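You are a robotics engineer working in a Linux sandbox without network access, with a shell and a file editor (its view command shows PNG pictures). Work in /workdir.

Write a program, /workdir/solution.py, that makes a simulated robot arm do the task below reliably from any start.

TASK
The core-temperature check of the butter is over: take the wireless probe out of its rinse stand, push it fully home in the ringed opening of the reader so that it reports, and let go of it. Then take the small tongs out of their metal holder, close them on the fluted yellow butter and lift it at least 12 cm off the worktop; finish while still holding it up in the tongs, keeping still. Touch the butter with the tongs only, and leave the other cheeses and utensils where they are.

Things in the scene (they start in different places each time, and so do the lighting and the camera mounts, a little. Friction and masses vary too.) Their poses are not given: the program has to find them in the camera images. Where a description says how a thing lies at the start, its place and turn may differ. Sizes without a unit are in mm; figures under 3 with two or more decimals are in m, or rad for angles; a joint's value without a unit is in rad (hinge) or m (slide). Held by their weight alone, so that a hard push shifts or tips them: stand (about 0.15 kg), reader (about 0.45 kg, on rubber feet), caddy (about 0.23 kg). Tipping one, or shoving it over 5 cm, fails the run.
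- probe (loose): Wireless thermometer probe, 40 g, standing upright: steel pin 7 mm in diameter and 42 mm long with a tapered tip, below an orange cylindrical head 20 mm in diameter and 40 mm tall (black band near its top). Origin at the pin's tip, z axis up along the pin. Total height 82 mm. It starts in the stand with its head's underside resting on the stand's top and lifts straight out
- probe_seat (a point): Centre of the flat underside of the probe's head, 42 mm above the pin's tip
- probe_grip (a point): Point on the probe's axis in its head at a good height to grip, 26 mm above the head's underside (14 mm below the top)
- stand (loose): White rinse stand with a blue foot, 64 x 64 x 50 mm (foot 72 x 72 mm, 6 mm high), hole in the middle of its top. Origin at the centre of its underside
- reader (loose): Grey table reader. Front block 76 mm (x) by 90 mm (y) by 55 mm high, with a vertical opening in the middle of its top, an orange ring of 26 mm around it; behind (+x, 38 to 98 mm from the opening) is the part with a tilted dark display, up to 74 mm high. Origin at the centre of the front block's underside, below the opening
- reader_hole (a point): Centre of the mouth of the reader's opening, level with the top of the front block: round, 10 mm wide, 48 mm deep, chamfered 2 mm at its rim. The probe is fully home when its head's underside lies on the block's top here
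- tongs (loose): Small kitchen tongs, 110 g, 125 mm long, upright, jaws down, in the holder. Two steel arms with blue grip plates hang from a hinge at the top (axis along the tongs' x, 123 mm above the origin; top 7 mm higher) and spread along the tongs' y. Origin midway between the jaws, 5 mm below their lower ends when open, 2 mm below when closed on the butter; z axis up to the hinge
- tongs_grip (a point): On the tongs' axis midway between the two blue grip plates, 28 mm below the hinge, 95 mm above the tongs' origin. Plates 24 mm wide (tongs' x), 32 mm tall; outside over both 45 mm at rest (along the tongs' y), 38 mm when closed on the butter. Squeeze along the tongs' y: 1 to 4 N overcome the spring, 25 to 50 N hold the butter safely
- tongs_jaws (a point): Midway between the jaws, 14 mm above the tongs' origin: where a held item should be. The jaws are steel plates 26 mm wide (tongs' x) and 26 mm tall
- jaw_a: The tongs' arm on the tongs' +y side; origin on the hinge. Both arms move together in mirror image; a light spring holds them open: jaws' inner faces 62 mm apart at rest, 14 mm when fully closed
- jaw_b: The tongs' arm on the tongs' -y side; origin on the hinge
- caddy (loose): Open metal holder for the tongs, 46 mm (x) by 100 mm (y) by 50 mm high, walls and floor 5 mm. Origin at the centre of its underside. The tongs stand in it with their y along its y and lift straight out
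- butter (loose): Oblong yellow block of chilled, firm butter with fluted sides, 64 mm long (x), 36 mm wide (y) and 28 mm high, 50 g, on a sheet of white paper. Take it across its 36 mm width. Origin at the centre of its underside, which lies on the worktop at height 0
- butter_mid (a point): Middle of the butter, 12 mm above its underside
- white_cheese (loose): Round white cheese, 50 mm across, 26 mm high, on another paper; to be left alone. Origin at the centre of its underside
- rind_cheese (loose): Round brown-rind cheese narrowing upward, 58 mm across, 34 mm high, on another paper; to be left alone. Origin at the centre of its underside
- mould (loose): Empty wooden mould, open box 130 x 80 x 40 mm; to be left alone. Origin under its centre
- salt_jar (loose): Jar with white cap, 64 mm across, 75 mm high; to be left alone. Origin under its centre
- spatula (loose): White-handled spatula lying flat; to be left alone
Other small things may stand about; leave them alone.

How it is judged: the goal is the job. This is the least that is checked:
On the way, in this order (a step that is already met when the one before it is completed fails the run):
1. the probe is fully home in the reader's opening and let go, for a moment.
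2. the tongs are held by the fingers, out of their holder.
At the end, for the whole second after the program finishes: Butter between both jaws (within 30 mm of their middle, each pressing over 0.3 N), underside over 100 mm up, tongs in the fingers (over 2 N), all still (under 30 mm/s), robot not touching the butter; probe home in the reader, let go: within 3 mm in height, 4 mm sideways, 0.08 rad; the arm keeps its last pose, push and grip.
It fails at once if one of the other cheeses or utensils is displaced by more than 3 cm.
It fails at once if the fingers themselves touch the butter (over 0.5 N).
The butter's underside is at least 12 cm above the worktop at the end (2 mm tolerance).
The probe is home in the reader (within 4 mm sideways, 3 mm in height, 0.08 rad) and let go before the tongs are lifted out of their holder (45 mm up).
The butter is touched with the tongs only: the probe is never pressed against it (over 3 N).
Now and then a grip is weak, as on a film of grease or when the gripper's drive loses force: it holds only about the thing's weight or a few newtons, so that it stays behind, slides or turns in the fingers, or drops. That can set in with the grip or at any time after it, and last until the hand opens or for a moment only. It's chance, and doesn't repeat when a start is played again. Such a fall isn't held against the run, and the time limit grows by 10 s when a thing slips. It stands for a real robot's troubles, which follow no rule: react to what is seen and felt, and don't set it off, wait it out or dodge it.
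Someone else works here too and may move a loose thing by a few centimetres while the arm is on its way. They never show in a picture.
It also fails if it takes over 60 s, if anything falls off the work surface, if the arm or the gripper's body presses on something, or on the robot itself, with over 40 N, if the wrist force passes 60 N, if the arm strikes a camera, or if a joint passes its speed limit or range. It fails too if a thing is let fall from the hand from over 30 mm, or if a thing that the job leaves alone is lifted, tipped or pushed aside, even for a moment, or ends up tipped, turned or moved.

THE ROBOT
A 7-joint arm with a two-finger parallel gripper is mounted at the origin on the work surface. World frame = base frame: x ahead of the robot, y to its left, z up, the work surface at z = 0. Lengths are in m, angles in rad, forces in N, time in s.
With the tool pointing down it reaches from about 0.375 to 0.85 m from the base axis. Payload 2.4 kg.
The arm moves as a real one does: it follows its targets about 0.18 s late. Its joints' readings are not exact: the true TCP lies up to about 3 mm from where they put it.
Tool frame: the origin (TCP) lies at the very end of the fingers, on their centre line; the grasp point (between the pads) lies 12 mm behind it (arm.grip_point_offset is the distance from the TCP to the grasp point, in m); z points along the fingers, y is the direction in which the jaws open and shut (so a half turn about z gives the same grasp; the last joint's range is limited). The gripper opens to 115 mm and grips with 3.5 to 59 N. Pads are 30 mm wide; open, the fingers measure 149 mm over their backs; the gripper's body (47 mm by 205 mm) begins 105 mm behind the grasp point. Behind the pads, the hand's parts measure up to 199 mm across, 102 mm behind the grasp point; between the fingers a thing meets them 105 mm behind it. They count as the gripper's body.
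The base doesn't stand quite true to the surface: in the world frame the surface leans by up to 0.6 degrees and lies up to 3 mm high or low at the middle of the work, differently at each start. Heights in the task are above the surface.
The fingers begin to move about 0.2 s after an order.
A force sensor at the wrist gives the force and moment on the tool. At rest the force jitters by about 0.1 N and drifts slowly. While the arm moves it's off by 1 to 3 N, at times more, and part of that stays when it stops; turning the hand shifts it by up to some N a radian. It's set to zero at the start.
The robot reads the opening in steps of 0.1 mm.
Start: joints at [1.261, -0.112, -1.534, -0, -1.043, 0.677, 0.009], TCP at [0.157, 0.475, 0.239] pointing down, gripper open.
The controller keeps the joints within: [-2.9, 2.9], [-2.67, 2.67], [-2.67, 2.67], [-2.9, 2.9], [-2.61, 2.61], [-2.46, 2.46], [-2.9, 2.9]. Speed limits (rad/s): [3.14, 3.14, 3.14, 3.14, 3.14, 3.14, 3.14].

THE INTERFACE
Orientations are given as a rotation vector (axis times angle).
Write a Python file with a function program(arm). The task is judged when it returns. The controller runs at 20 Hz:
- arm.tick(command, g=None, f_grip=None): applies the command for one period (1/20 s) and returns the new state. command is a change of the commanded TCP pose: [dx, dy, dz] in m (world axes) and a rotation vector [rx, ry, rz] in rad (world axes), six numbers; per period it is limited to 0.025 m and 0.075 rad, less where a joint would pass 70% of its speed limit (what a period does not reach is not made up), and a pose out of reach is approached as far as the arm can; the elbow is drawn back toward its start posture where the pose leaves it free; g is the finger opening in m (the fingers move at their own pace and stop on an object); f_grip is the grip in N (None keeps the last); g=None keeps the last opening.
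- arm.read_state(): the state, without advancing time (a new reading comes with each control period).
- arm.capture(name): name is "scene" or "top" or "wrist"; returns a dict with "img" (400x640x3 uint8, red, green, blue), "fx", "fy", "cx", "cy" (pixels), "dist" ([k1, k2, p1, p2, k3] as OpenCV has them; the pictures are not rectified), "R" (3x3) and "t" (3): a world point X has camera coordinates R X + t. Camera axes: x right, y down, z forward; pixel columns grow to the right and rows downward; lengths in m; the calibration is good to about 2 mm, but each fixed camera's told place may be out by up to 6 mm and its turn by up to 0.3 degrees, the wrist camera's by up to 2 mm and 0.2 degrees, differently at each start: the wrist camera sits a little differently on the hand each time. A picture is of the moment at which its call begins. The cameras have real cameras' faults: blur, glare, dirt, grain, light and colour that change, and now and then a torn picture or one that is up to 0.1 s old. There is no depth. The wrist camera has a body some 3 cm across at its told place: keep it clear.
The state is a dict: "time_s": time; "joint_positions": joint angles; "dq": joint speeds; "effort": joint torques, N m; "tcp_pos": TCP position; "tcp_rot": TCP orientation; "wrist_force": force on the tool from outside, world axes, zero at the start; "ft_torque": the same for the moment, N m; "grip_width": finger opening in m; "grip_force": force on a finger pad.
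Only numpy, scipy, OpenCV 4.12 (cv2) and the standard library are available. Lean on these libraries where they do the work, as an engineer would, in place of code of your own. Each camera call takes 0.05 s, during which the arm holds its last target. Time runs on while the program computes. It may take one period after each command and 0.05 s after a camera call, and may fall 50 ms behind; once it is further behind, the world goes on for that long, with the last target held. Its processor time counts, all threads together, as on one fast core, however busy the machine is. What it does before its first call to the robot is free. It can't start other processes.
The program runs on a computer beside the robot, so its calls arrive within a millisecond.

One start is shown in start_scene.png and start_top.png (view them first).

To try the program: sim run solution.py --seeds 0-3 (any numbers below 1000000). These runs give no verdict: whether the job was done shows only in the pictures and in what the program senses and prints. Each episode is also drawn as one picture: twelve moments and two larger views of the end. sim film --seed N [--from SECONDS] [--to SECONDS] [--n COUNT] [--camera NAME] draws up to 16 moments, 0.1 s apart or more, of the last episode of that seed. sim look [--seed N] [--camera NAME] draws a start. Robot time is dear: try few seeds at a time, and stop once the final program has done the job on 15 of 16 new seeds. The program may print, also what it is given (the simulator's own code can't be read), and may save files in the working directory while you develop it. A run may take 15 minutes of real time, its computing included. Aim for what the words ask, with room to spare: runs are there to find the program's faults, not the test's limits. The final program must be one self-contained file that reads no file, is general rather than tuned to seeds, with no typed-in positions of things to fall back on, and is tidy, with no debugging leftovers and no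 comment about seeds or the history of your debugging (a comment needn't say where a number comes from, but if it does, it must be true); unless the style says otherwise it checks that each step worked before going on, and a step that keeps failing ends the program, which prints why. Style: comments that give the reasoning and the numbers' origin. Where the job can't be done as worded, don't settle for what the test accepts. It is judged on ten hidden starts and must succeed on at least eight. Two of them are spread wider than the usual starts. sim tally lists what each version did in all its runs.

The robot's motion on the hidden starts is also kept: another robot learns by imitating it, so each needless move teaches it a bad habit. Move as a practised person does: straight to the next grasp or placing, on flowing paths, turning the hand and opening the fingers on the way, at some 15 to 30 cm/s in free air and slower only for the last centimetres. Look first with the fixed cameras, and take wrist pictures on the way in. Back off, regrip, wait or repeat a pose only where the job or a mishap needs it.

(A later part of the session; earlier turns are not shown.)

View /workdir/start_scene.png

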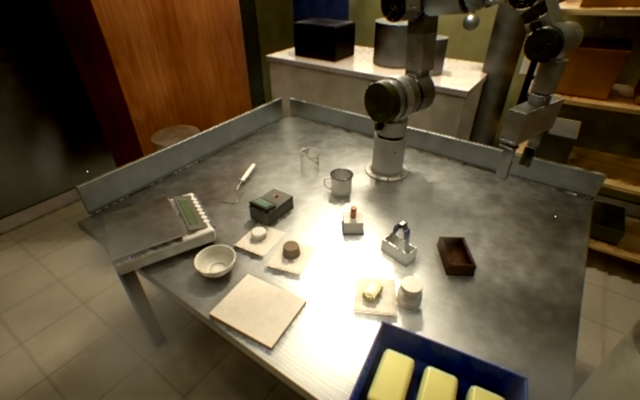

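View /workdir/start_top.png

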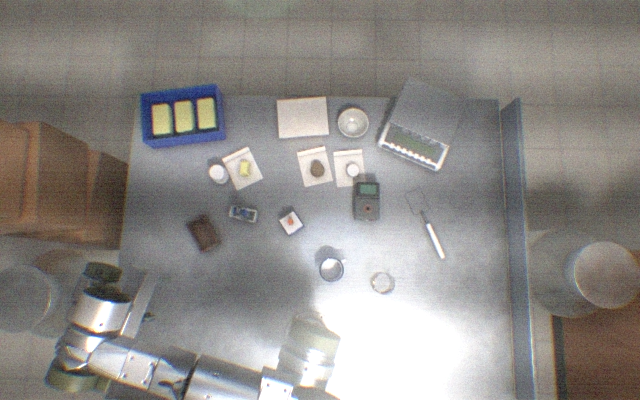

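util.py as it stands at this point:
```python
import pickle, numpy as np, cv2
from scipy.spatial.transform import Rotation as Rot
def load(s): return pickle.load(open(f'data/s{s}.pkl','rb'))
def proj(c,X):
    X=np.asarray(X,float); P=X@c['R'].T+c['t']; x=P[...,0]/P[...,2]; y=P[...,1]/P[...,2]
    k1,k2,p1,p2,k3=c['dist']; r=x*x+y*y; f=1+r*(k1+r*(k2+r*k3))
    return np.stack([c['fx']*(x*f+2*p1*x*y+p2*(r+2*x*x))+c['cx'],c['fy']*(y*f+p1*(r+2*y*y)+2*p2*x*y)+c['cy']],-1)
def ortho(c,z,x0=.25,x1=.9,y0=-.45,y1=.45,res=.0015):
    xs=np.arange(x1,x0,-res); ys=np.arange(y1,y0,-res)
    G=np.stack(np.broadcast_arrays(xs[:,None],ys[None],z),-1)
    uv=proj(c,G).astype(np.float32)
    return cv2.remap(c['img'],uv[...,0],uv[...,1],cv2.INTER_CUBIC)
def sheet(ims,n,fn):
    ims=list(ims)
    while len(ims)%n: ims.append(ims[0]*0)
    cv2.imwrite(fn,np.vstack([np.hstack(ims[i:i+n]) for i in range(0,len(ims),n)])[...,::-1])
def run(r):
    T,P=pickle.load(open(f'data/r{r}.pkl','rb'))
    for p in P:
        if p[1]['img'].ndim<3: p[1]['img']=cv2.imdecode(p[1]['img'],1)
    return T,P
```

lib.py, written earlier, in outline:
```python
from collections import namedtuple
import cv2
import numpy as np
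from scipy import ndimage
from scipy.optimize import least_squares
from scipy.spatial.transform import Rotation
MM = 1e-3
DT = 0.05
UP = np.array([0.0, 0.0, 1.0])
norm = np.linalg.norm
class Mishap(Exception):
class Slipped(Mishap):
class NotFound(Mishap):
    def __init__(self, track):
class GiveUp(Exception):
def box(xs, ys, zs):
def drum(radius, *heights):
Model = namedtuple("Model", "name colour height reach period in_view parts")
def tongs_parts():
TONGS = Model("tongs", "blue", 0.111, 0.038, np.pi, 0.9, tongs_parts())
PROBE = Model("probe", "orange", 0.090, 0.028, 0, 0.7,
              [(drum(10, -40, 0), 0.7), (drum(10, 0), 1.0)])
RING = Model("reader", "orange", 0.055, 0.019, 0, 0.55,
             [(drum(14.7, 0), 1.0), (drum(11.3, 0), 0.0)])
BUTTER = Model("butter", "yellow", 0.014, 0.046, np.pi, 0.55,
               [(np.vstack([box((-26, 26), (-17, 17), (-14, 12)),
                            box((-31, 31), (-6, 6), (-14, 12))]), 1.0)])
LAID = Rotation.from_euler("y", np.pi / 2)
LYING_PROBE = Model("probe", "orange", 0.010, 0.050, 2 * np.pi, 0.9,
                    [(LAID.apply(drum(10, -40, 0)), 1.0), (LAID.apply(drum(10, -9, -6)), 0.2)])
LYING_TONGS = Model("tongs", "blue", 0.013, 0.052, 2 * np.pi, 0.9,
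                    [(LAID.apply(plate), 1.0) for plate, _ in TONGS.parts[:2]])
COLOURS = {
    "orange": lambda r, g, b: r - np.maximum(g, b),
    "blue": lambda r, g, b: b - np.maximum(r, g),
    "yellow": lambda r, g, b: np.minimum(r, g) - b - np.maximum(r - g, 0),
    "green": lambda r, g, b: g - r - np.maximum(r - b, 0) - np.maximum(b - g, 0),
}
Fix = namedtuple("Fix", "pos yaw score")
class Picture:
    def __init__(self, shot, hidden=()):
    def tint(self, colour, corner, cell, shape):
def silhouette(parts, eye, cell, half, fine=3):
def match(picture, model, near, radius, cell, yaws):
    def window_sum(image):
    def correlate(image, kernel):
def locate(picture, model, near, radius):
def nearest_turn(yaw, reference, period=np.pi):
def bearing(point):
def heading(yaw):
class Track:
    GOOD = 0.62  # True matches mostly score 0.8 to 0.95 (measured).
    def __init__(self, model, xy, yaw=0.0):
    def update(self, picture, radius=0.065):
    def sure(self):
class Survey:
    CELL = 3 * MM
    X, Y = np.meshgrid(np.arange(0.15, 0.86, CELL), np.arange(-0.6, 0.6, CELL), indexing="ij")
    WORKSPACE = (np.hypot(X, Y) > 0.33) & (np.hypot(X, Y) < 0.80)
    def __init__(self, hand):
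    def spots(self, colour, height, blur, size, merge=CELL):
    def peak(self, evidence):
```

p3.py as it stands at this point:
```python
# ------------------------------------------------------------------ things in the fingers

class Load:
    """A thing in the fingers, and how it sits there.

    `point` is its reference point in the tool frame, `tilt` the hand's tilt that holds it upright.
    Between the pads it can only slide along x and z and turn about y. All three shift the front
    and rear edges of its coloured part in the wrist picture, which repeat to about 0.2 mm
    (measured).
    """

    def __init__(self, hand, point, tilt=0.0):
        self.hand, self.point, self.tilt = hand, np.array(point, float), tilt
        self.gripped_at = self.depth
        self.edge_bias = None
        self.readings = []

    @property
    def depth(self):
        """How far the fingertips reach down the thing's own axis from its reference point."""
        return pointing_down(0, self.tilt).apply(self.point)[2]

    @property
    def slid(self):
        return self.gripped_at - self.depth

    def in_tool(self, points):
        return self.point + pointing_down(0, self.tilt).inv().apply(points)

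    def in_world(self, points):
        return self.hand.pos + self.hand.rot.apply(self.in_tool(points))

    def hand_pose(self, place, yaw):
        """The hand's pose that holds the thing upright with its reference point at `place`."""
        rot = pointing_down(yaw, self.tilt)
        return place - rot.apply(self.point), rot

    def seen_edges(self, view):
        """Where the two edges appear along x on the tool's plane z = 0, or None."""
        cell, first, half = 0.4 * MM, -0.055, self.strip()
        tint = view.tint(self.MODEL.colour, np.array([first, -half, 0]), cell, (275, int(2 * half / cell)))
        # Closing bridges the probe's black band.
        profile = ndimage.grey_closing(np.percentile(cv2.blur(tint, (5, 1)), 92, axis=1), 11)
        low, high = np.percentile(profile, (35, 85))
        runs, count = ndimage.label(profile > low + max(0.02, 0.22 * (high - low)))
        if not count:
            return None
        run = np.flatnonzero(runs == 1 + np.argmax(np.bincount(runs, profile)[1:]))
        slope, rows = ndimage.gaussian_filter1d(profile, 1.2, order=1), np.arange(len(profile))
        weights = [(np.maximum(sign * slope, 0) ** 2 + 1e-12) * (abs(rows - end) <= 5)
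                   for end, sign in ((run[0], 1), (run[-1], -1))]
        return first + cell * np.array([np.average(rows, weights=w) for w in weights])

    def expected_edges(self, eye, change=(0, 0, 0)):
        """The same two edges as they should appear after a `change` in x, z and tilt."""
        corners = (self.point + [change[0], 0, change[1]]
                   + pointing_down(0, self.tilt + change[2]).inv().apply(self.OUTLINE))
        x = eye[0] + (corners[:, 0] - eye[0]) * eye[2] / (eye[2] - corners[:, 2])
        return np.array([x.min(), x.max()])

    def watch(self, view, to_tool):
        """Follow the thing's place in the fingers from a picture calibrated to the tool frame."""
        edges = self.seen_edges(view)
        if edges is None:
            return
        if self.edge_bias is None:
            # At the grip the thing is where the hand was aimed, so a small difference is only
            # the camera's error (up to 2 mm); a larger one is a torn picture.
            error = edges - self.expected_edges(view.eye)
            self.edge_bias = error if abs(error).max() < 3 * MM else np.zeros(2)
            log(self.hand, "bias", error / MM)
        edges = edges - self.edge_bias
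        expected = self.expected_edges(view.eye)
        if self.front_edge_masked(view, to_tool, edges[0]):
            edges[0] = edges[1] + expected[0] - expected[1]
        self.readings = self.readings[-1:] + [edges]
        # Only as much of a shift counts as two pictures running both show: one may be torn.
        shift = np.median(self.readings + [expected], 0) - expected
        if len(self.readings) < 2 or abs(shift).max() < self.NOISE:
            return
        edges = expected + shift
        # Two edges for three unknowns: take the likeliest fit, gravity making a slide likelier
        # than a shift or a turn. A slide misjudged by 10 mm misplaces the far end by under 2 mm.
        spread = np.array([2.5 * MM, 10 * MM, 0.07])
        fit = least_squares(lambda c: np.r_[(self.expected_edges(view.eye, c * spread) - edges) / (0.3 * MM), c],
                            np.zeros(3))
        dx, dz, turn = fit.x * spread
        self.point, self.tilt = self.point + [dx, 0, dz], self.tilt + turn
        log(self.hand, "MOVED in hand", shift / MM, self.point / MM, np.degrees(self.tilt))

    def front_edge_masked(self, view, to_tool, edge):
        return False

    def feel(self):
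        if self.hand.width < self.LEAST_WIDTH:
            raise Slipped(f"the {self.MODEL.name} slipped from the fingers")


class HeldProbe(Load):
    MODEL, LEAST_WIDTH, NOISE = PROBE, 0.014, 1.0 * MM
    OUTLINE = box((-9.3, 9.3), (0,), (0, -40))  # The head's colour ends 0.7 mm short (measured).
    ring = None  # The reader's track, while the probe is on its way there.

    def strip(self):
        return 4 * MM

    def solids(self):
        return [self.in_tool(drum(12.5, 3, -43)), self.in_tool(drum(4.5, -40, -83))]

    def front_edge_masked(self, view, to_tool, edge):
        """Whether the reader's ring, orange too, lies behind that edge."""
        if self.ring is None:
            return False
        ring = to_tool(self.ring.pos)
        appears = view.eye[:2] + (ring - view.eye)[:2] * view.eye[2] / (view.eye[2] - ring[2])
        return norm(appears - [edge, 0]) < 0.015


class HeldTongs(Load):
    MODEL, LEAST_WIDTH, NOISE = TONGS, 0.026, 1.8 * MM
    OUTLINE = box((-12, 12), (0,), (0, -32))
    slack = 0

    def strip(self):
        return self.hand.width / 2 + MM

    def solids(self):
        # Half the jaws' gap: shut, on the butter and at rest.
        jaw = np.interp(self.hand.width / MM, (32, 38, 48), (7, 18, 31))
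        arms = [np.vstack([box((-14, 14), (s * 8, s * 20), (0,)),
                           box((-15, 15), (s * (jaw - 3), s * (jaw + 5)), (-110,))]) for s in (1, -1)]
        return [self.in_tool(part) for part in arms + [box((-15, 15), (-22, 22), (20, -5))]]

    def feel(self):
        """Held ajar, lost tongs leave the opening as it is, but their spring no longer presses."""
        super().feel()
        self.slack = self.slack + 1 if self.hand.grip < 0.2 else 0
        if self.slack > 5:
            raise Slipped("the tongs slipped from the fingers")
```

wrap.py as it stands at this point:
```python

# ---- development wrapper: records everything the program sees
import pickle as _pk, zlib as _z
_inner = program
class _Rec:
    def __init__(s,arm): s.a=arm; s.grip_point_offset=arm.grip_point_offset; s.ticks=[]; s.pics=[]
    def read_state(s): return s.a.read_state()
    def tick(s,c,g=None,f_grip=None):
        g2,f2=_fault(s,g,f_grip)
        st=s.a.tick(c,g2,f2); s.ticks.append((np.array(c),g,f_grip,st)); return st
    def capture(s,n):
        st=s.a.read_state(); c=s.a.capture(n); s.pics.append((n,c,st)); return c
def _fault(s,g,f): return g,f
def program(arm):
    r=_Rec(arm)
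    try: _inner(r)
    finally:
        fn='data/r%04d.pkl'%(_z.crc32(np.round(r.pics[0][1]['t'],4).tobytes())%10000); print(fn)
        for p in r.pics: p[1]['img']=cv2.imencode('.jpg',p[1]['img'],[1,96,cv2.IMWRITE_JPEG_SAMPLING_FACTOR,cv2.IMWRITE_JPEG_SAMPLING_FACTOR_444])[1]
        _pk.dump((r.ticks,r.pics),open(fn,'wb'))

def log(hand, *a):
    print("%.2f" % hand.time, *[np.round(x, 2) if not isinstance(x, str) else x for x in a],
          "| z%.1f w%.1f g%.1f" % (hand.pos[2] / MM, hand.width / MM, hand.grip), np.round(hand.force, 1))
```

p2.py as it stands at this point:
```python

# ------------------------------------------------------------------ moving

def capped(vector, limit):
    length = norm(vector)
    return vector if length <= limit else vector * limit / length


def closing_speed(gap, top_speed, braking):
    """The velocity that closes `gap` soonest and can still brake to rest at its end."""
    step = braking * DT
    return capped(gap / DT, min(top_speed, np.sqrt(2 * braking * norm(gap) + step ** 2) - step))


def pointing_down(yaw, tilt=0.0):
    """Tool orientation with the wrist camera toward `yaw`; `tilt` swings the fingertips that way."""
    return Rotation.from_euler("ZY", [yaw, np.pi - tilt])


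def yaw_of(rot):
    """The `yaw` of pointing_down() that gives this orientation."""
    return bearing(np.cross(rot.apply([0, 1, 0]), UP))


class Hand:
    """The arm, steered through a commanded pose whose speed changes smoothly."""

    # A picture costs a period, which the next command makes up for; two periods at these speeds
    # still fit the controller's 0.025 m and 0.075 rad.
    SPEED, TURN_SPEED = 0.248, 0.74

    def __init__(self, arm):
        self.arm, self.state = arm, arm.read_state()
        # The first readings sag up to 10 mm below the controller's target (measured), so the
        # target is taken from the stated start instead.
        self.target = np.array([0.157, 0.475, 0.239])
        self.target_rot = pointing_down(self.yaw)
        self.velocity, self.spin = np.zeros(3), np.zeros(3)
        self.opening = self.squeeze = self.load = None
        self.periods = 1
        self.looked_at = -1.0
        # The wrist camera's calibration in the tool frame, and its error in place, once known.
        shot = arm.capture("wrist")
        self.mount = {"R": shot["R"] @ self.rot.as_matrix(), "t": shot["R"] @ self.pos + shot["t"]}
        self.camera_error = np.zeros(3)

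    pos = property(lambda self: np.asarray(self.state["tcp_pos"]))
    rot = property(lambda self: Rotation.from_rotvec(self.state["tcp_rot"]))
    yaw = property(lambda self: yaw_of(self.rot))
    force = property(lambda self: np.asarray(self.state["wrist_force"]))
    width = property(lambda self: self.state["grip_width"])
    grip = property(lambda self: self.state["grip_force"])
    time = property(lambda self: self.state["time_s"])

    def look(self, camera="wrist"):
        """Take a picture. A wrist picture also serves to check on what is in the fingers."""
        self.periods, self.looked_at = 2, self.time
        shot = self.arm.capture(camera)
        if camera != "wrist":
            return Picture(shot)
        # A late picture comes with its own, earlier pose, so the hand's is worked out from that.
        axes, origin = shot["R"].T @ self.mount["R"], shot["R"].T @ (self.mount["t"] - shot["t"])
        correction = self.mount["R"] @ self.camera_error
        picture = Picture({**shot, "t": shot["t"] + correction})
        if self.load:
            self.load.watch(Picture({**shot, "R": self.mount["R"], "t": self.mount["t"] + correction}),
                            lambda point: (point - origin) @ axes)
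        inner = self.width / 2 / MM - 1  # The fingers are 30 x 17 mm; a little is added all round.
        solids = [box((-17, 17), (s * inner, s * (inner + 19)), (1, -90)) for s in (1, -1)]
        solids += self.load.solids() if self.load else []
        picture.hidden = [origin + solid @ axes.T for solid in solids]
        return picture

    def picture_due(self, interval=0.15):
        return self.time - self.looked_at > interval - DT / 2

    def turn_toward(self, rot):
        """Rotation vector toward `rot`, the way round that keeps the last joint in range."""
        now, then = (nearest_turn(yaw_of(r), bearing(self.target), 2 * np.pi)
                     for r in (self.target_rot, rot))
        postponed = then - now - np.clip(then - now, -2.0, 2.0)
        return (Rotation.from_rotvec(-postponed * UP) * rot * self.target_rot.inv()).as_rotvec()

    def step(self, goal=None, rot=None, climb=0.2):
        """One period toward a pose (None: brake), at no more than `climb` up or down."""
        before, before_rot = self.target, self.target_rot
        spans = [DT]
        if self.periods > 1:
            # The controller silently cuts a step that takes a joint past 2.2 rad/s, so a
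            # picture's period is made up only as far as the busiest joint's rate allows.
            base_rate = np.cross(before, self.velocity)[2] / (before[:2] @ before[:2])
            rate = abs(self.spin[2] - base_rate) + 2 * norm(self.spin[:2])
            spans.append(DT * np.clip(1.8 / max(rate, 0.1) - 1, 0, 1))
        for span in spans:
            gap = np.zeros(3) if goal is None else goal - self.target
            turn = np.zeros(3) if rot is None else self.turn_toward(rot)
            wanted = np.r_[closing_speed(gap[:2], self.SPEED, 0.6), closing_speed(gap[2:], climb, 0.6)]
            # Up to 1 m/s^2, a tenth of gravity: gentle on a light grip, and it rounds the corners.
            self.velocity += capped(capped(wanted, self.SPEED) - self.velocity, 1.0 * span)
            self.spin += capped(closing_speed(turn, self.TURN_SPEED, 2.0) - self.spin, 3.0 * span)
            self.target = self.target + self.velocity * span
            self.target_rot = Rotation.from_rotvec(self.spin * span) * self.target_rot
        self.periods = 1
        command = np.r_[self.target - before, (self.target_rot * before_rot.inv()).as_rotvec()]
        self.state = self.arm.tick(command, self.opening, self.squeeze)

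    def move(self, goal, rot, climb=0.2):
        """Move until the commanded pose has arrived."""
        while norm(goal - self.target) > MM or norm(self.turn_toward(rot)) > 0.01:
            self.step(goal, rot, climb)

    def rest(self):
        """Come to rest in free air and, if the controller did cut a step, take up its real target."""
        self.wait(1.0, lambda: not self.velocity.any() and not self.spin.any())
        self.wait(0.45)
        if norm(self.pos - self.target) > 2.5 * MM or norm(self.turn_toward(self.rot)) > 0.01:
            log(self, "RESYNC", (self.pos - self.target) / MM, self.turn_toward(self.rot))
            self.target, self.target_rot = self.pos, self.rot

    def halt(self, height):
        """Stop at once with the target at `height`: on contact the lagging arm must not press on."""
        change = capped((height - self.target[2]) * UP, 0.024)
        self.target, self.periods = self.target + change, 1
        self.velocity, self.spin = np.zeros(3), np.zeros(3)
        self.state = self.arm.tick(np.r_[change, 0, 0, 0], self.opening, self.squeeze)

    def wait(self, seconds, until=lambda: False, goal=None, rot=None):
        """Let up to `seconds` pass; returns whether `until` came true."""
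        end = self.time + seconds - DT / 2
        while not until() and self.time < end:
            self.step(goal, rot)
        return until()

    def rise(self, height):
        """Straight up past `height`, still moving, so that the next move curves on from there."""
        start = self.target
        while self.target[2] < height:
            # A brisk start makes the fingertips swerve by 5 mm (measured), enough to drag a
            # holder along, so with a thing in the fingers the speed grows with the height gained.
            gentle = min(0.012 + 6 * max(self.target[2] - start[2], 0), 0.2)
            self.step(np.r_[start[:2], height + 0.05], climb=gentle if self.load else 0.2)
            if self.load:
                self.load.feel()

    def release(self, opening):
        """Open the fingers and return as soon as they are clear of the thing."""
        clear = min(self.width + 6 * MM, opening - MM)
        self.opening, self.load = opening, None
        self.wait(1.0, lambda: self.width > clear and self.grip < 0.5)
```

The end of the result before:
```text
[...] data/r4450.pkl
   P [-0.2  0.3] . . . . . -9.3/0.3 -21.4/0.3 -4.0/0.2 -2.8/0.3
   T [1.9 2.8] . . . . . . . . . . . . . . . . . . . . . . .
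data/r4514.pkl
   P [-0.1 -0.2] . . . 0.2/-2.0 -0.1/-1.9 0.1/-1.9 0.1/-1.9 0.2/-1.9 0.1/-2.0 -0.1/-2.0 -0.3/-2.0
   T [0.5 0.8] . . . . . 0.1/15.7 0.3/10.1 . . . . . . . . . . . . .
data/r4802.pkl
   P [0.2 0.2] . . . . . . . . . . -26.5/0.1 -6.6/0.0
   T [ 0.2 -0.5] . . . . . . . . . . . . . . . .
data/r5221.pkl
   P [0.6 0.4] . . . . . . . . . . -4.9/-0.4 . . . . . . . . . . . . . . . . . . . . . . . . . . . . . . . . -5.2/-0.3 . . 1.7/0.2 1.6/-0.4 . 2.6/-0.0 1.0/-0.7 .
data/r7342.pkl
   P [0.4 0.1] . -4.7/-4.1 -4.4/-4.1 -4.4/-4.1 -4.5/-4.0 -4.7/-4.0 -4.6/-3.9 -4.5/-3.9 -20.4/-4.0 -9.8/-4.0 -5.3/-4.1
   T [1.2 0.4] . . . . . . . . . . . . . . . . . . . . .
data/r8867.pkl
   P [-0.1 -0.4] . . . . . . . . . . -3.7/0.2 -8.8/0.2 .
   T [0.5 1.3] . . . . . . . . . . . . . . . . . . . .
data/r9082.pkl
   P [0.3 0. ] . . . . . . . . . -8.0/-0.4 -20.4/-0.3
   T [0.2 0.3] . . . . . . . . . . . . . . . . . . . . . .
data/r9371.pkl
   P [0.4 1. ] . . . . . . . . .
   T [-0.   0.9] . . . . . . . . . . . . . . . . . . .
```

```bash
cd /workdir; cat > ed.py <<'E'
class Ed:
    def __init__(s,f): s.f=f; s.s=open(f).read()
    def __enter__(s): return s
    def __exit__(s,t,*a):
        if t is None: open(s.f,'w').write(s.s)
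    def rep(s,a,b):
        assert a in s.s,a
        s.s=s.s.replace(a,b)
    def between(s,a,b,new):
        i=s.s.index(a); j=s.s.index(b,i); s.s=s.s[:i]+new+s.s[j:]
E
python3 - <<'E'
from ed import Ed
with Ed('p3.py') as e:
    e.rep('''        if self.front_edge_masked(view, to_tool, edges[0]):
            edges[0] = edges[1] + expected[0] - expected[1]
''','''        if any(self.front_edge_masked(view, to_tool, edge) for edge in (edges[0], expected[0])):
            edges[0] = edges[1] + expected[0] - expected[1]
        outward = (edges - expected) * [-1, 1]
        if abs(outward.min()) < self.NOISE < outward.max():
            # Grown at one end only: something of its colour lies behind it, like the stand's foot.
            edges = expected
''')
    e.rep("< 0.015","< 0.017")
E
cat > go.sh <<'E'
cat p1.py p2.py p3.py p4.py wrap.py $2 > dev.py; sim run dev.py --seeds $1 > o.txt; grep -vE "drawn|bias|${3:-closed| at }" o.txt | sed 's/peaks.*limit)//'; sim tally | tail -2 | head -1
E
sh go.sh 1,9,12-21
```

```text
seed 1: ran (17.81 s, 0.06 s of it while the program computed)
  : {'wrist_N': 11.91, 'joint_speed': 0.2}
  printed:
    7.40 contact 1.33 | z67.3 w19.4 g22.0 [-2.4  0.   8.7]
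    7.85 home [-0.3 -0.3 40. ] 0.85 | z66.5 w39.0 g0.0 [-0.5 -0.4  0.4]
    16.25 up [-0.6 -3.   0. ] 0.91 | z236.5 w37.6 g38.0 [-1.4 -0.  -1.5]
    16.40 up [-0.6 -2.4  0. ] 0.91 | z242.3 w37.6 g38.0 [-1.4 -0.3 -1.7]
    Done: the probe is home and the butter is held up in the tongs.
    data/r0540.pkl
seed 9: ran (17.87 s, 0.07 s of it while the program computed)
  printed:
    8.25 contact 2.44 | z68.4 w19.4 g22.0 [-2.1 -0.2 11.3]
    8.65 home [-0.3 -0.6 40. ] 0.84 | z67.1 w32.9 g0.0 [-1.2 -0.4 -0.6]
    16.30 up [-1.6  0.4  0. ] 0.95 | z236.6 w37.6 g38.0 [-0.9 -0.6 -1.6]
    16.45 up [-1.6  0.   0. ] 0.95 | z242.6 w37.6 g38.0 [-0.8 -0.4 -2. ]
    Done: the probe is home and the butter is held up in the tongs.
    data/r1827.pkl
seed 12: ran (16.87 s, 0.07 s of it while the program computed)
  : {'wrist_N': 13.44, 'joint_speed': 0.23}
  printed:
    6.85 contact 1.18 | z67.2 w19.4 g22.0 [-1.2  0.7 11.3]
    7.30 home [-0.3 -0.6 40. ] 0.84 | z66.4 w39.0 g0.0 [ 1.1 -0.3  0.4]
    15.30 up [-1.  0.  0.] 0.95 | z236.4 w37.6 g38.0 [ 0.5  0.1 -1.5]
    15.45 up [-1.  0.  0.] 0.95 | z242.3 w37.6 g38.0 [ 0.1  0.4 -1.7]
    Done: the probe is home and the butter is held up in the tongs.
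    data/r7881.pkl
seed 13: ran (16.9 s, 0.05 s of it while the program computed)
  printed:
    7.85 contact 0.97 | z67.0 w19.4 g22.0 [0.4 1.8 6.7]
    8.30 home [ 0.  -1.2 40. ] 0.82 | z66.0 w39.0 g0.0 [1.9 0.  0.4]
    15.35 up [-1.6  0.   0. ] 0.95 | z236.5 w37.6 g38.0 [ 0.4  0.6 -0.8]
    15.50 up [-1.6  0.   0. ] 0.95 | z242.3 w37.6 g38.0 [ 0.4  0.7 -1.8]
    Done: the probe is home and the butter is held up in the tongs.
    data/r1827.pkl
seed 14: ran (18.73 s, 0.08 s of it while the program computed)
  : {'wrist_N': 19.06, 'joint_speed': 0.21}
  printed:
    8.50 contact 0.78 | z66.8 w19.4 g22.0 [-2.   1.8 11.7]
    8.95 home [-0.6 -1.5 40. ] 0.85 | z65.7 w39.0 g0.0 [ 1.5 -0.9  0.6]
    17.15 up [-0.6  0.6  0. ] 0.96 | z236.5 w37.6 g38.0 [ 0.2 -0.  -1.1]
    17.30 up [-1.2  0.   0. ] 0.96 | z242.3 w37.6 g38.0 [-0.2  0.3 -2.2]
    Done: the probe is home and the butter is held up in the tongs.
    data/r5263.pkl
seed 15: ran (18.58 s, 0.08 s of it while the program computed)
  : {'wrist_N': 13.19, 'joint_speed': 0.25}
  printed:
    7.80 contact -2.59 | z63.4 w19.4 g22.0 [-0.7 -0.2  7.1]
    8.25 home [ 1.5 -0.9 40. ] 0.88 | z62.5 w39.0 g0.0 [ 1.2 -1.5  0.4]
    17.00 up [0. 1. 0.] 0.96 | z236.4 w37.6 g38.0 [ 0.3 -1.3 -0.7]
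    17.15 up [0. 1. 0.] 0.96 | z242.3 w37.6 g38.0 [ 0.2 -1.2 -1.5]
    Done: the probe is home and the butter is held up in the tongs.
    data/r2684.pkl
seed 16: ran (18.54 s, 0.09 s of it while the program computed)
  printed:
    7.25 contact 1.65 | z67.7 w19.4 g22.0 [-3.   1.5 11.6]
    7.65 home [-0.9 -0.6 40. ] 0.84 | z65.8 w32.9 g0.0 [-1.4  0.7 -0.5]
    16.95 up [-1.6  0.4  0. ] 0.93 | z236.4 w37.6 g38.0 [-1.  -0.4 -1.5]
    17.10 up [-1.6  0.4  0. ] 0.93 | z242.3 w37.6 g38.0 [-0.6  0.  -1.7]
    Done: the probe is home and the butter is held up in the tongs.
    data/r0540.pkl
seed 17: ran (17.98 s, 0.08 s of it while the program computed)
  : {'wrist_N': 17.23, 'joint_speed': 0.34}
  printed:
    7.55 contact -1.36 | z64.6 w19.4 g22.0 [-1.5  0.5 11.3]
    8.00 home [ 2.1 -1.8 40. ] 0.85 | z63.6 w39.0 g0.0 [ 1.9 -1.5  0.7]
    16.40 up [-0.6 -3.   0. ] 0.94 | z236.6 w37.6 g38.0 [ 0.6 -0.3 -1. ]
    16.55 up [-0.6 -3.   0. ] 0.94 | z242.6 w37.6 g38.0 [ 0.2 -0.2 -1.7]
    Done: the probe is home and the butter is held up in the tongs.
    data/r0540.pkl
seed 18: ran (18.17 s, 0.07 s of it while the program computed)
  printed:
    7.60 contact 0.37 | z66.4 w19.4 g22.0 [-1.4  1.1 10.2]
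    8.05 home [-0.9 -0.9 40. ] 0.82 | z65.4 w39.0 g0.0 [ 2.3 -0.8  1. ]
    16.60 up [1.4 4.4 0. ] 0.88 | z236.5 w37.6 g38.0 [ 0.9 -0.4 -1.4]
    16.75 up [-1.2 -1.8  0. ] 0.9 | z242.5 w37.6 g38.0 [ 0.6 -0.2 -2. ]
    Done: the probe is home and the butter is held up in the tongs.
    data/r1817.pkl
seed 19: ran (18.03 s, 0.08 s of it while the program computed)
  : {'wrist_N': 14.06, 'joint_speed': 0.2}
  printed:
    7.70 contact -0.82 | z65.2 w19.4 g22.0 [-0.9  0.4  3.6]
    8.15 home [ 1.5 -1.2 40. ] 0.87 | z64.2 w39.0 g0.0 [ 1.3 -1.1  0.5]
    16.45 up [-0.6  3.4  0. ] 0.95 | z236.5 w37.6 g38.0 [ 0.1 -0.6 -1.3]
    16.60 up [-0.6  2.   0. ] 0.95 | z242.4 w37.6 g38.0 [ 0.1 -0.2 -1.9]
    Done: the probe is home and the butter is held up in the tongs.
    data/r9187.pkl
seed 20: ran (17.97 s, 0.07 s of it while the program computed)
  printed:
    7.80 contact 1.34 | z67.3 w19.4 g22.0 [ 0.7 -0.4  9. ]
    8.25 home [-0.3 -0.6 40. ] 0.84 | z66.3 w39.0 g0.0 [ 2.7 -2.   0.5]
    16.40 up [-1.2 -2.   0. ] 0.96 | z236.4 w37.6 g38.0 [ 1.6 -1.3 -1.1]
    16.55 up [-1.2 -1.4  0. ] 0.96 | z242.3 w37.6 g38.0 [ 1.5 -1.  -1.6]
    Done: the probe is home and the butter is held up in the tongs.
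    data/r1827.pkl
seed 21: ran (18.46 s, 0.06 s of it while the program computed)
  : {'wrist_N': 16.0, 'joint_speed': 0.2}
  printed:
    7.65 contact 1.81 | z67.8 w19.4 g22.0 [-2.   0.4 10. ]
    8.05 home [-1.2 -0.6 40. ] 0.82 | z65.5 w32.9 g0.0 [-1.2 -0.4 -0.9]
    16.90 up [-0.6  0.   0. ] 0.95 | z236.5 w37.6 g38.0 [-0.1 -1.  -1.5]
    17.05 up [-0.6  0.6  0. ] 0.95 | z242.3 w37.6 g38.0 [ 0.2 -0.5 -1.5]
    Done: the probe is home and the butter is held up in the tongs.
    data/r1129.pkl
12 run
version 6, dev.py: 12 runs, on seeds 1,9,12-21; peak wrist force 20 N, highest fall 0 mm, largest shift of a thing to be left alone 4 mm
```

```bash
cd /workdir; grep -o "upsets.*" o.txt; sed -i "s/r.pics\[0\]\[1\]/r.pics[1][1]/" wrap.py; sed -i 's/closed| at /closed|[0-9] at /' go.sh; cat p1.py p2.py p3.py p4.py > lib.py; cat > t4.py <<'E'
import sys
from util import *
from lib import *
np.set_printoptions(precision=1,suppress=True)
for r in sys.argv[1:]:
  T,P=run(r); W=[p for p in P if p[0]=='wrist']
  pre=[p for p in W if .045<p[2]['grip_width']<.047 and p[2]['time_s']<5][-1]; H=[p for p in W if abs(p[2]['grip_width']-.0194)<.001]
  xy=H[0][2]['tcp_pos'][:2]; pic=Picture(H[2][1]); c=np.r_[xy-.012,.05]
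  G=np.stack(np.meshgrid(np.arange(80)*.0003,np.arange(80)*.0003,[0],indexing='ij'),-1)[:,:,0]+c; uv=proj(H[2][1],G).astype(np.float32)
  g=cv2.GaussianBlur(cv2.remap(pic.img,uv[...,0],uv[...,1],1).mean(2),(0,0),9); i=np.unravel_index(g.argmin(),g.shape)
  t0=H[0][2]['time_s']; sw=[(s['tcp_pos'][:2]-xy)@xy/norm(xy)/MM for c_,g_,f,s in T if t0<s['time_s']<t0+1.2 and s['tcp_pos'][2]<.112]
  print(r,'hole-grasp',np.array(i)*.3-12,'swerve',np.array(sw), 'dips',[round(s['time_s'],2) for (c_,g_,f,s),q in zip(T[1:],T) if g_==0 and q[3]['grip_force']>20 and s['grip_force']<15])
E
python3 t4.py 0540 1827 7881 5263 2684 1817 9187 1129
```

```text
upsets: ['reader was moved 22 mm at 5.7 s']
upsets: ['reader was moved 32 mm at 3.3 s']
upsets: ['reader was moved 20 mm at 2.9 s']
upsets: ['reader was moved 35 mm at 5.6 s']
upsets: ['reader was moved 26 mm at 5.5 s']
0540 hole-grasp [-3.6  0. ] swerve [ 0.  -0.   0.   0.  -0.  -0.  -0.5 -2.9 -3.9 -3.2 -2.1 -1.7 -1.6  0.3] dips []
1827 hole-grasp [-3.3 -0.3] swerve [-0.   0.  -0.  -0.   0.  -0.  -0.2 -2.5 -4.2 -3.8 -2.6 -1.9 -1.6  0.1] dips []
7881 hole-grasp [-2.1 -0.3] swerve [-0.   0.   0.   0.   0.  -0.  -0.7 -2.9 -3.7 -2.8 -2.  -1.7 -1.6  0.4] dips []
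5263 hole-grasp [-2.4 -0.9] swerve [-0.   0.  -0.   0.   0.   0.  -0.1 -2.1 -4.2 -4.2 -3.  -2.  -1.7  0.1] dips []
2684 hole-grasp [-2.7  0.6] swerve [-0.   0.   0.  -0.  -0.   0.  -0.4 -2.7 -4.  -3.4 -2.3 -1.8 -1.7  0.3] dips []
1817 hole-grasp [-2.7  0.6] swerve [ 0.   0.   0.   0.   0.   0.  -0.6 -2.9 -3.9 -3.1 -2.1 -1.7 -1.6  0.3] dips []
9187 hole-grasp [-2.7  1.2] swerve [-0.  -0.   0.  -0.  -0.  -0.  -0.4 -2.7 -4.1 -3.5 -2.3 -1.8 -1.6  0.2] dips []
1129 hole-grasp [-2.4  1.8] swerve [-0.   0.  -0.  -0.  -0.  -0.  -0.2 -2.5 -4.2 -3.7 -2.5 -1.8 -1.6  0.2] dips []
```

```bash
cd /workdir; python3 - <<'E'
from ed import Ed
with Ed('p2.py') as e:
    e.between("            # A brisk start","    def release",'''            goal, climb = np.r_[start[:2], height + 0.05], 0.2
            if self.load:
                # As the joints reverse, the fingertips swerve 4 to 5 mm toward the base (measured),
                # which would drag the holder along: start gently and lean the other way.
                gained = max(self.target[2] - start[2], 0)
                climb = min(0.02 + 6 * gained, climb)
                goal += np.interp(gained, (0.004, 0.012), (3 * MM, MM)) * heading(bearing(start))
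            self.step(goal, climb=climb)
            if self.load:
                self.load.feel()

''')
E
cat > fault.py <<'E'
_F={}
def _fault(s,g,f):
    if not s.ticks: return g,f
    st=s.ticks[-1][3]; t,w,z,gf=st['time_s'],st['grip_width'],st['tcp_pos'][2],st['grip_force']
    probe=abs(w-.0194)<.001 and gf>15; shut=.031<w<.033 and gf>30; butter=.037<w<.038 and gf>30
    trig,delay,dur,g2={'A':(probe and z>.15,.15,.3,.026),'B':(probe,0.05,.75,.023),'C':(shut and z>.18,.1,.5,.055),'D':(shut,.05,.9,.052),
       'E':(butter and z>.09,0,.2,.042),'F':(shut and z>.15,0,99,None),'G':(probe and z>.13,0,.05,.0203),'H':(.042<w<.044 and gf>1 and z>.1,0,.3,.052),'I':(butter and z>.086,0,.1,.05)}[KIND]
    if 't' not in _F and trig: _F['t']=t+delay
    if 't' in _F and -.01<t-_F['t']<dur-.01 and 'over' not in _F:
        if 'said' not in _F: _F['said']=1; print('%.2f FAULT'%t,KIND)
        if g2: return g2,f
        if g>.05: _F['over']=1
        return g,3.5
    return g,f
E
cat > inj.sh <<'E'
(echo "KIND='$1'"; cat fault.py) > f.py; sh go.sh $2 f.py
E
sh inj.sh A 22,23; sh inj.sh B 24; sh inj.sh E 25; sh inj.sh F 26; sh inj.sh C 27,28
```

```text
seed 22: ran (40.07 s, 0.22 s of it while the program computed)
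  : {'wrist_N': 16.37, 'joint_speed': 0.29}
  printed:
    5.10 FAULT A
    5.60 MOVED in hand [-14.59 -29.77] [-7.4  0.  21.3] 6.37 | z176.8 w26.0 g0.0 [0.1 1.5 0.8]
    5.8 s: the probe slipped from the fingers
    6.95 find 0 [491.4  -25.35  90.  ] 0.0 0.2 | z149.6 w69.7 g0.0 [-0.1  0.6 -0.4]
    6.95 find 0 [ 459.15 -214.05   95.  ] 0.0 0.39 | z149.6 w69.7 g0.0 [-0.1  0.6 -0.4]
    6.95 find 6.28 [466.22 -65.46  10.  ] 109.0 0.85 | z149.6 w69.7 g0.0 [-0.1  0.6 -0.4]
    6.95 find 6.28 [470.22 -84.46  63.  ] 109.0 0.78 | z149.6 w69.7 g0.0 [-0.1  0.6 -0.4]
    29.01 contact -2.06 | z70.0 w19.4 g21.7 [-0.   0.3  5.5]
    29.41 home [ 1.2  3.9 40. ] 0.87 | z68.0 w32.9 g0.0 [ 0.  -1.5  0.6]
    29.56 home [ 1.2  4.2 40. ] 0.87 | z68.7 w51.3 g0.0 [ 1.1 -0.2 -2.4]
    29.66 home [ 0.9  3.6 40. ] 0.9 | z79.5 w63.6 g0.0 [-0.8 -0.3 -1.7]
    38.46 up [-1.2  0.   0. ] 0.96 | z236.4 w37.6 g38.0 [ 0.  -0.2 -1.3]
    38.61 up [-1.2  0.   0. ] 0.96 | z242.3 w37.6 g38.0 [-0.6 -0.  -1.7]
    Done: the probe is home and the butter is held up in the tongs.
    data/r0814.pkl
seed 23: stopped at 60.00 s: out of time (60.0 s, 0.59 s of it while the program computed)
  : {'wrist_N': 8.83, 'joint_speed': 0.26}; upsets: ['reader was moved 27 mm at 2.9 s']
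  printed:
    4.90 FAULT A
    5.35 MOVED in hand [-1.92 -3.  ] [ -0.56   0.   -25.05] -0.36 | z180.4 w25.9 g0.0 [-0.2  2.6  0.2]
    5.50 MOVED in hand [-23.18 -44.55] [-17.49   0.    55.91] 10.39 | z180.2 w23.3 g0.0 [-0.7  1.2 -0.3]
    5.6 s: the probe slipped from the fingers
    6.80 find 0 [486.6  30.   90. ] 0.0 0.13 | z179.2 w69.7 g0.0 [-0.9 -1.8  0.2]
    6.80 find 0 [ 420.15 -174.9    95.  ] 0.0 0.37 | z179.2 w69.7 g0.0 [-0.9 -1.8  0.2]
    6.80 find 6.28 [430.95 -82.33  10.  ] 90.0 0.85 | z179.2 w69.7 g0.0 [-0.9 -1.8  0.2]
    6.80 find 6.28 [436.95 -91.33  63.  ] 90.0 0.81 | z179.2 w69.7 g0.0 [-0.9 -1.8  0.2]
    16.9 s: the wrist camera does not find the probe
    18.26 find 0 [489.9  30.   90. ] 0.0 0.12 | z162.3 w77.6 g0.0 [-0.8 -1.7 -0.1]
    18.26 find 0 [ 421.35 -181.2    95.  ] 0.0 0.36 | z162.3 w77.6 g0.0 [-0.8 -1.7 -0.1]
    18.26 find 6.28 [430.95 -88.33  10.  ] 89.0 0.87 | z162.3 w77.6 g0.0 [-0.8 -1.7 -0.1]
    18.26 find 6.28 [441.95 -91.33  63.  ] 90.0 0.86 | z162.3 w77.6 g0.0 [-0.8 -1.7 -0.1]
    28.3 s: the wrist camera does not find the probe
    29.71 find 0 [489.6  30.   90. ] 0.0 0.09 | z162.7 w77.6 g0.0 [-0.8 -1.8 -0.1]
    29.71 find 0 [ 418.05 -172.2    95.  ] 0.0 0.4 | z162.7 w77.6 g0.0 [-0.8 -1.8 -0.1]
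    29.71 find 6.28 [430.95 -86.84  10.  ] 89.0 0.88 | z162.7 w77.6 g0.0 [-0.8 -1.8 -0.1]
    29.71 find 6.28 [441.95 -92.84  63.  ] 89.0 0.85 | z162.7 w77.6 g0.0 [-0.8 -1.8 -0.1]
    39.8 s: the wrist camera does not find the probe
    41.17 find 0 [490.8  30.   90. ] 0.0 0.15 | z162.1 w77.6 g0.0 [-0.1 -1.4 -0.1]
    41.17 find 0 [ 413.55 -178.2    95.  ] 0.0 0.0 | z162.1 w77.6 g0.0 [-0.1 -1.4 -0.1]
    41.17 find 6.28 [431.18 -88.94  10.  ] 90.0 0.89 | z162.1 w77.6 g0.0 [-0.1 -1.4 -0.1]
    41.17 find 6.28 [442.18 -86.74  63.  ] 90.0 0.87 | z162.1 w77.6 g0.0 [-0.1 -1.4 -0.1]
    51.2 s: the wrist camera does not find the probe
    52.58 find 0 [491.4  30.   90. ] 0.0 0.15 | z162.3 w77.6 g0.0 [-0.3 -1.2  0.1]
    52.58 find 0 [ 413.55 -178.2    95.  ] 0.0 0.0 | z162.3 w77.6 g0.0 [-0.3 -1.2  0.1]
    52.58 find 6.28 [ 430.94 -128.14   10.  ] 270.0 0.89 | z162.3 w77.6 g0.0 [-0.3 -1.2  0.1]
    52.58 find 6.28 [442.3  -86.54  63.  ] 450.0 0.87 | z162.3 w77.6 g0.0 [-0.3 -1.2  0.1]
    data/r9136.pkl
2 run
version 7, dev.py: 2 runs, on seeds 22-23; peak wrist force 16 N, highest fall 77 mm, largest shift of a thing to be left alone 1 mm
seed 24: ran (21.44 s, 0.09 s of it while the program computed)
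  : {'wrist_N': 15.89, 'joint_speed': 0.22}; upsets: ['reader was moved 35 mm at 3.2 s']
  printed:
    4.05 FAULT B
    4.80 MOVED in hand [ -8.44 -15.23] [-3.01  0.   -6.04] 0.72 | z133.0 w23.0 g0.0 [-0.2  1.3 -0.3]
    5.05 MOVED in hand [-10.72 -18.64] [-9.01  0.   29.49] 2.66 | z174.4 w15.3 g0.0 [-0.1 -0.1  1. ]
    5.2 s: the probe slipped from the fingers
    6.35 find 0 [538.8  36.6  90. ] 0.0 0.85 | z218.9 w69.7 g0.0 [0.4 0.2 0. ]
    6.35 find 0 [ 378.9 -187.2   95. ] 0.0 0.46 | z218.9 w69.7 g0.0 [0.4 0.2 0. ]
    11.95 contact -2.2 | z63.8 w19.4 g22.0 [-0.5  1.   4.4]
    12.40 home [ 2.4 -2.1 40. ] 0.85 | z62.8 w39.0 g0.0 [1.5 0.1 0.9]
    19.85 up [0.4 2.  0. ] 0.93 | z236.5 w37.6 g38.0 [ 0.2  0.6 -1. ]
    20.00 up [1.8 3.4 0. ] 0.93 | z242.4 w37.6 g38.0 [ 1.   0.1 -1.3]
    Done: the probe is home and the butter is held up in the tongs.
    data/r1061.pkl
1 run
version 8, dev.py: 1 runs, on seeds 24; peak wrist force 16 N, highest fall 0 mm, largest shift of a thing to be left alone 0 mm
seed 25: ran (20.52 s, 0.07 s of it while the program computed)
  : {'wrist_N': 14.98, 'joint_speed': 0.26}
  printed:
    7.40 contact 0.8 | z66.8 w19.4 g22.0 [-2.2  0.9 10. ]
    7.85 home [-0.3 -1.8 40. ] 0.85 | z65.9 w39.0 g0.0 [ 0.9 -0.5  0.7]
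    15.15 FAULT E
    15.7 s: the butter slipped from the jaws
    18.95 up [-0.6  1.   0. ] 0.96 | z236.6 w37.6 g38.0 [-0.2  0.2 -1.6]
    19.10 up [-0.6  1.   0. ] 0.96 | z242.8 w37.6 g38.0 [-0.5 -0.1 -1.5]
    Done: the probe is home and the butter is held up in the tongs.
    data/r5318.pkl
1 run
version 9, dev.py: 1 runs, on seeds 25; peak wrist force 15 N, highest fall 56 mm, largest shift of a thing to be left alone 1 mm
seed 26: ran (23.82 s, 0.07 s of it while the program computed)
  : {'wrist_N': 13.4, 'joint_speed': 0.33}
  printed:
    7.85 contact 1.83 | z67.8 w19.4 g22.0 [-0.3  0.8  5.1]
    8.25 home [-0.6  0.3 40. ] 0.76 | z66.1 w32.9 g0.0 [-0.7  0.1 -0.4]
    13.00 FAULT F
    14.50 MOVED in hand [-11.54   4.15] [-11.66   0.   -60.79] -19.2 | z193.3 w38.0 g3.5 [-0.9 -1.7 -0.9]
    14.80 MOVED in hand [ 5.33 11.22] [-10.69   0.   -72.27] -18.92 | z154.8 w38.0 g3.5 [-0.7 -0.7 -2.4]
    15.25 MOVED in hand [  4.38 -14.82] [ -6.62   0.   -41.09] 1.59 | z104.9 w38.0 g3.5 [-0.8  0.  -2.5]
    16.45 MOVED in hand [1.81 2.66] [ -6.11   0.   -43.89] 2.21 | z121.2 w43.6 g1.5 [ 0.2 -0.7 -1.3]
    18.7 s: the grip on the tongs is weak
    22.25 up [-1.   1.4  0. ] 0.87 | z230.3 w37.6 g38.0 [-0.3  0.  -1.2]
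    22.40 up [-1.6  2.   0. ] 0.87 | z239.2 w37.6 g38.0 [ 0.1 -0.3 -1.6]
    Done: the probe is home and the butter is held up in the tongs.
    data/r8498.pkl
1 run
version 10, dev.py: 1 runs, on seeds 26; peak wrist force 13 N, highest fall 0 mm, largest shift of a thing to be left alone 1 mm
seed 27: ran (18.21 s, 0.31 s of it while the program computed)
  : {'wrist_N': 13.73, 'joint_speed': 0.25}; upsets: ['reader was moved 32 mm at 2.6 s']
  printed:
    6.95 contact -0.3 | z65.7 w19.4 g22.0 [-2.   0.4  6.5]
    7.40 home [ 0.  -1.2 40. ] 0.86 | z64.8 w39.0 g0.0 [ 0.2 -1.1  1.1]
    12.35 FAULT C
    13.00 MOVED in hand [ -7.07 -26.73] [-1.29  0.   27.31] 15.55 | z197.7 w55.0 g0.0 [-2.1 -1.3  0.3]
    13.2 s: the tongs slipped from the fingers
    14.55 find 3.14 [552.8 277.4 111. ] 62.0 0.04 | z162.9 w77.6 g0.0 [-1.3 -0.4 -0.2]
    14.55 find 3.14 [614.9  138.64 111.  ] 0.0 0.1 | z162.9 w77.6 g0.0 [-1.3 -0.4 -0.2]
    14.55 find 6.28 [629.02 190.5   13.  ] 363.0 0.55 | z162.9 w77.6 g0.0 [-1.3 -0.4 -0.2]
    15.53 find 3.14 [544. 302. 111.] 11.0 0.07 | z237.8 w110.1 g0.0 [-1.6 -0.1 -0.1]
    15.53 find 3.14 [501.1   -7.96 111.  ] 146.0 0.29 | z237.8 w110.1 g0.0 [-1.6 -0.1 -0.1]
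    15.53 find 6.28 [409.8  -33.18  13.  ] 140.0 0.37 | z237.8 w110.1 g0.0 [-1.6 -0.1 -0.1]
    16.71 find 3.14 [511. 316. 111.] 0.0 0.0 | z239.4 w110.1 g0.0 [-1.3 -0.4  0.3]
    16.71 find 3.14 [601.5  146.04 111.  ] 58.0 0.5 | z239.4 w110.1 g0.0 [-1.3 -0.4  0.3]
    16.71 find 6.28 [583.4  165.22  13.  ] 158.0 0.57 | z239.4 w110.1 g0.0 [-1.3 -0.4  0.3]
    Stopped: the tongs fell and cannot be found in a way that can be gripped
    data/r1023.pkl
seed 28: ran (44.33 s, 0.23 s of it while the program computed)
  : {'wrist_N': 26.45, 'joint_speed': 0.32}
  printed:
    6.00 MOVED in hand [1.06 1.06] [  0.29   0.   -30.06] 0.73 | z166.2 w19.7 g14.0 [ 0.1  0.2 -0.2]
    8.15 contact -5.52 | z59.4 w19.4 g22.0 [-2.   0.5 10.4]
    8.65 home [ 2.1  0.9 40. ] 0.86 | z58.1 w45.1 g0.0 [-0.5 -1.8 -0.1]
    13.10 FAULT C
    13.75 MOVED in hand [-1.8  -4.18] [ -0.37   0.   -21.42] 1.11 | z203.5 w55.0 g0.0 [-0.4 -1.6  0.3]
    13.8 s: the tongs slipped from the fingers
    15.35 find 3.14 [456.2 200.4 111. ] 44.0 0.12 | z208.8 w77.6 g0.0 [-0.7 -0.  -0.2]
    15.35 find 3.14 [470.26 -60.91 111.  ] 109.0 0.61 | z208.8 w77.6 g0.0 [-0.7 -0.  -0.2]
    15.35 find 6.28 [440.14 -65.6   13.  ] 291.0 0.85 | z208.8 w77.6 g0.0 [-0.7 -0.  -0.2]
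    42.69 up [-1.6 -0.4  0. ] 0.88 | z236.4 w37.6 g38.0 [-0.5 -0.7 -1.4]
    42.84 up [-1.2  2.   0. ] 0.88 | z242.3 w37.6 g38.0 [-0.8 -0.6 -1.8]
    Done: the probe is home and the butter is held up in the tongs.
    data/r4593.pkl
2 run
version 11, dev.py: 2 runs, on seeds 27-28; peak wrist force 26 N, highest fall 97 mm, largest shift of a thing to be left alone 11 mm
```

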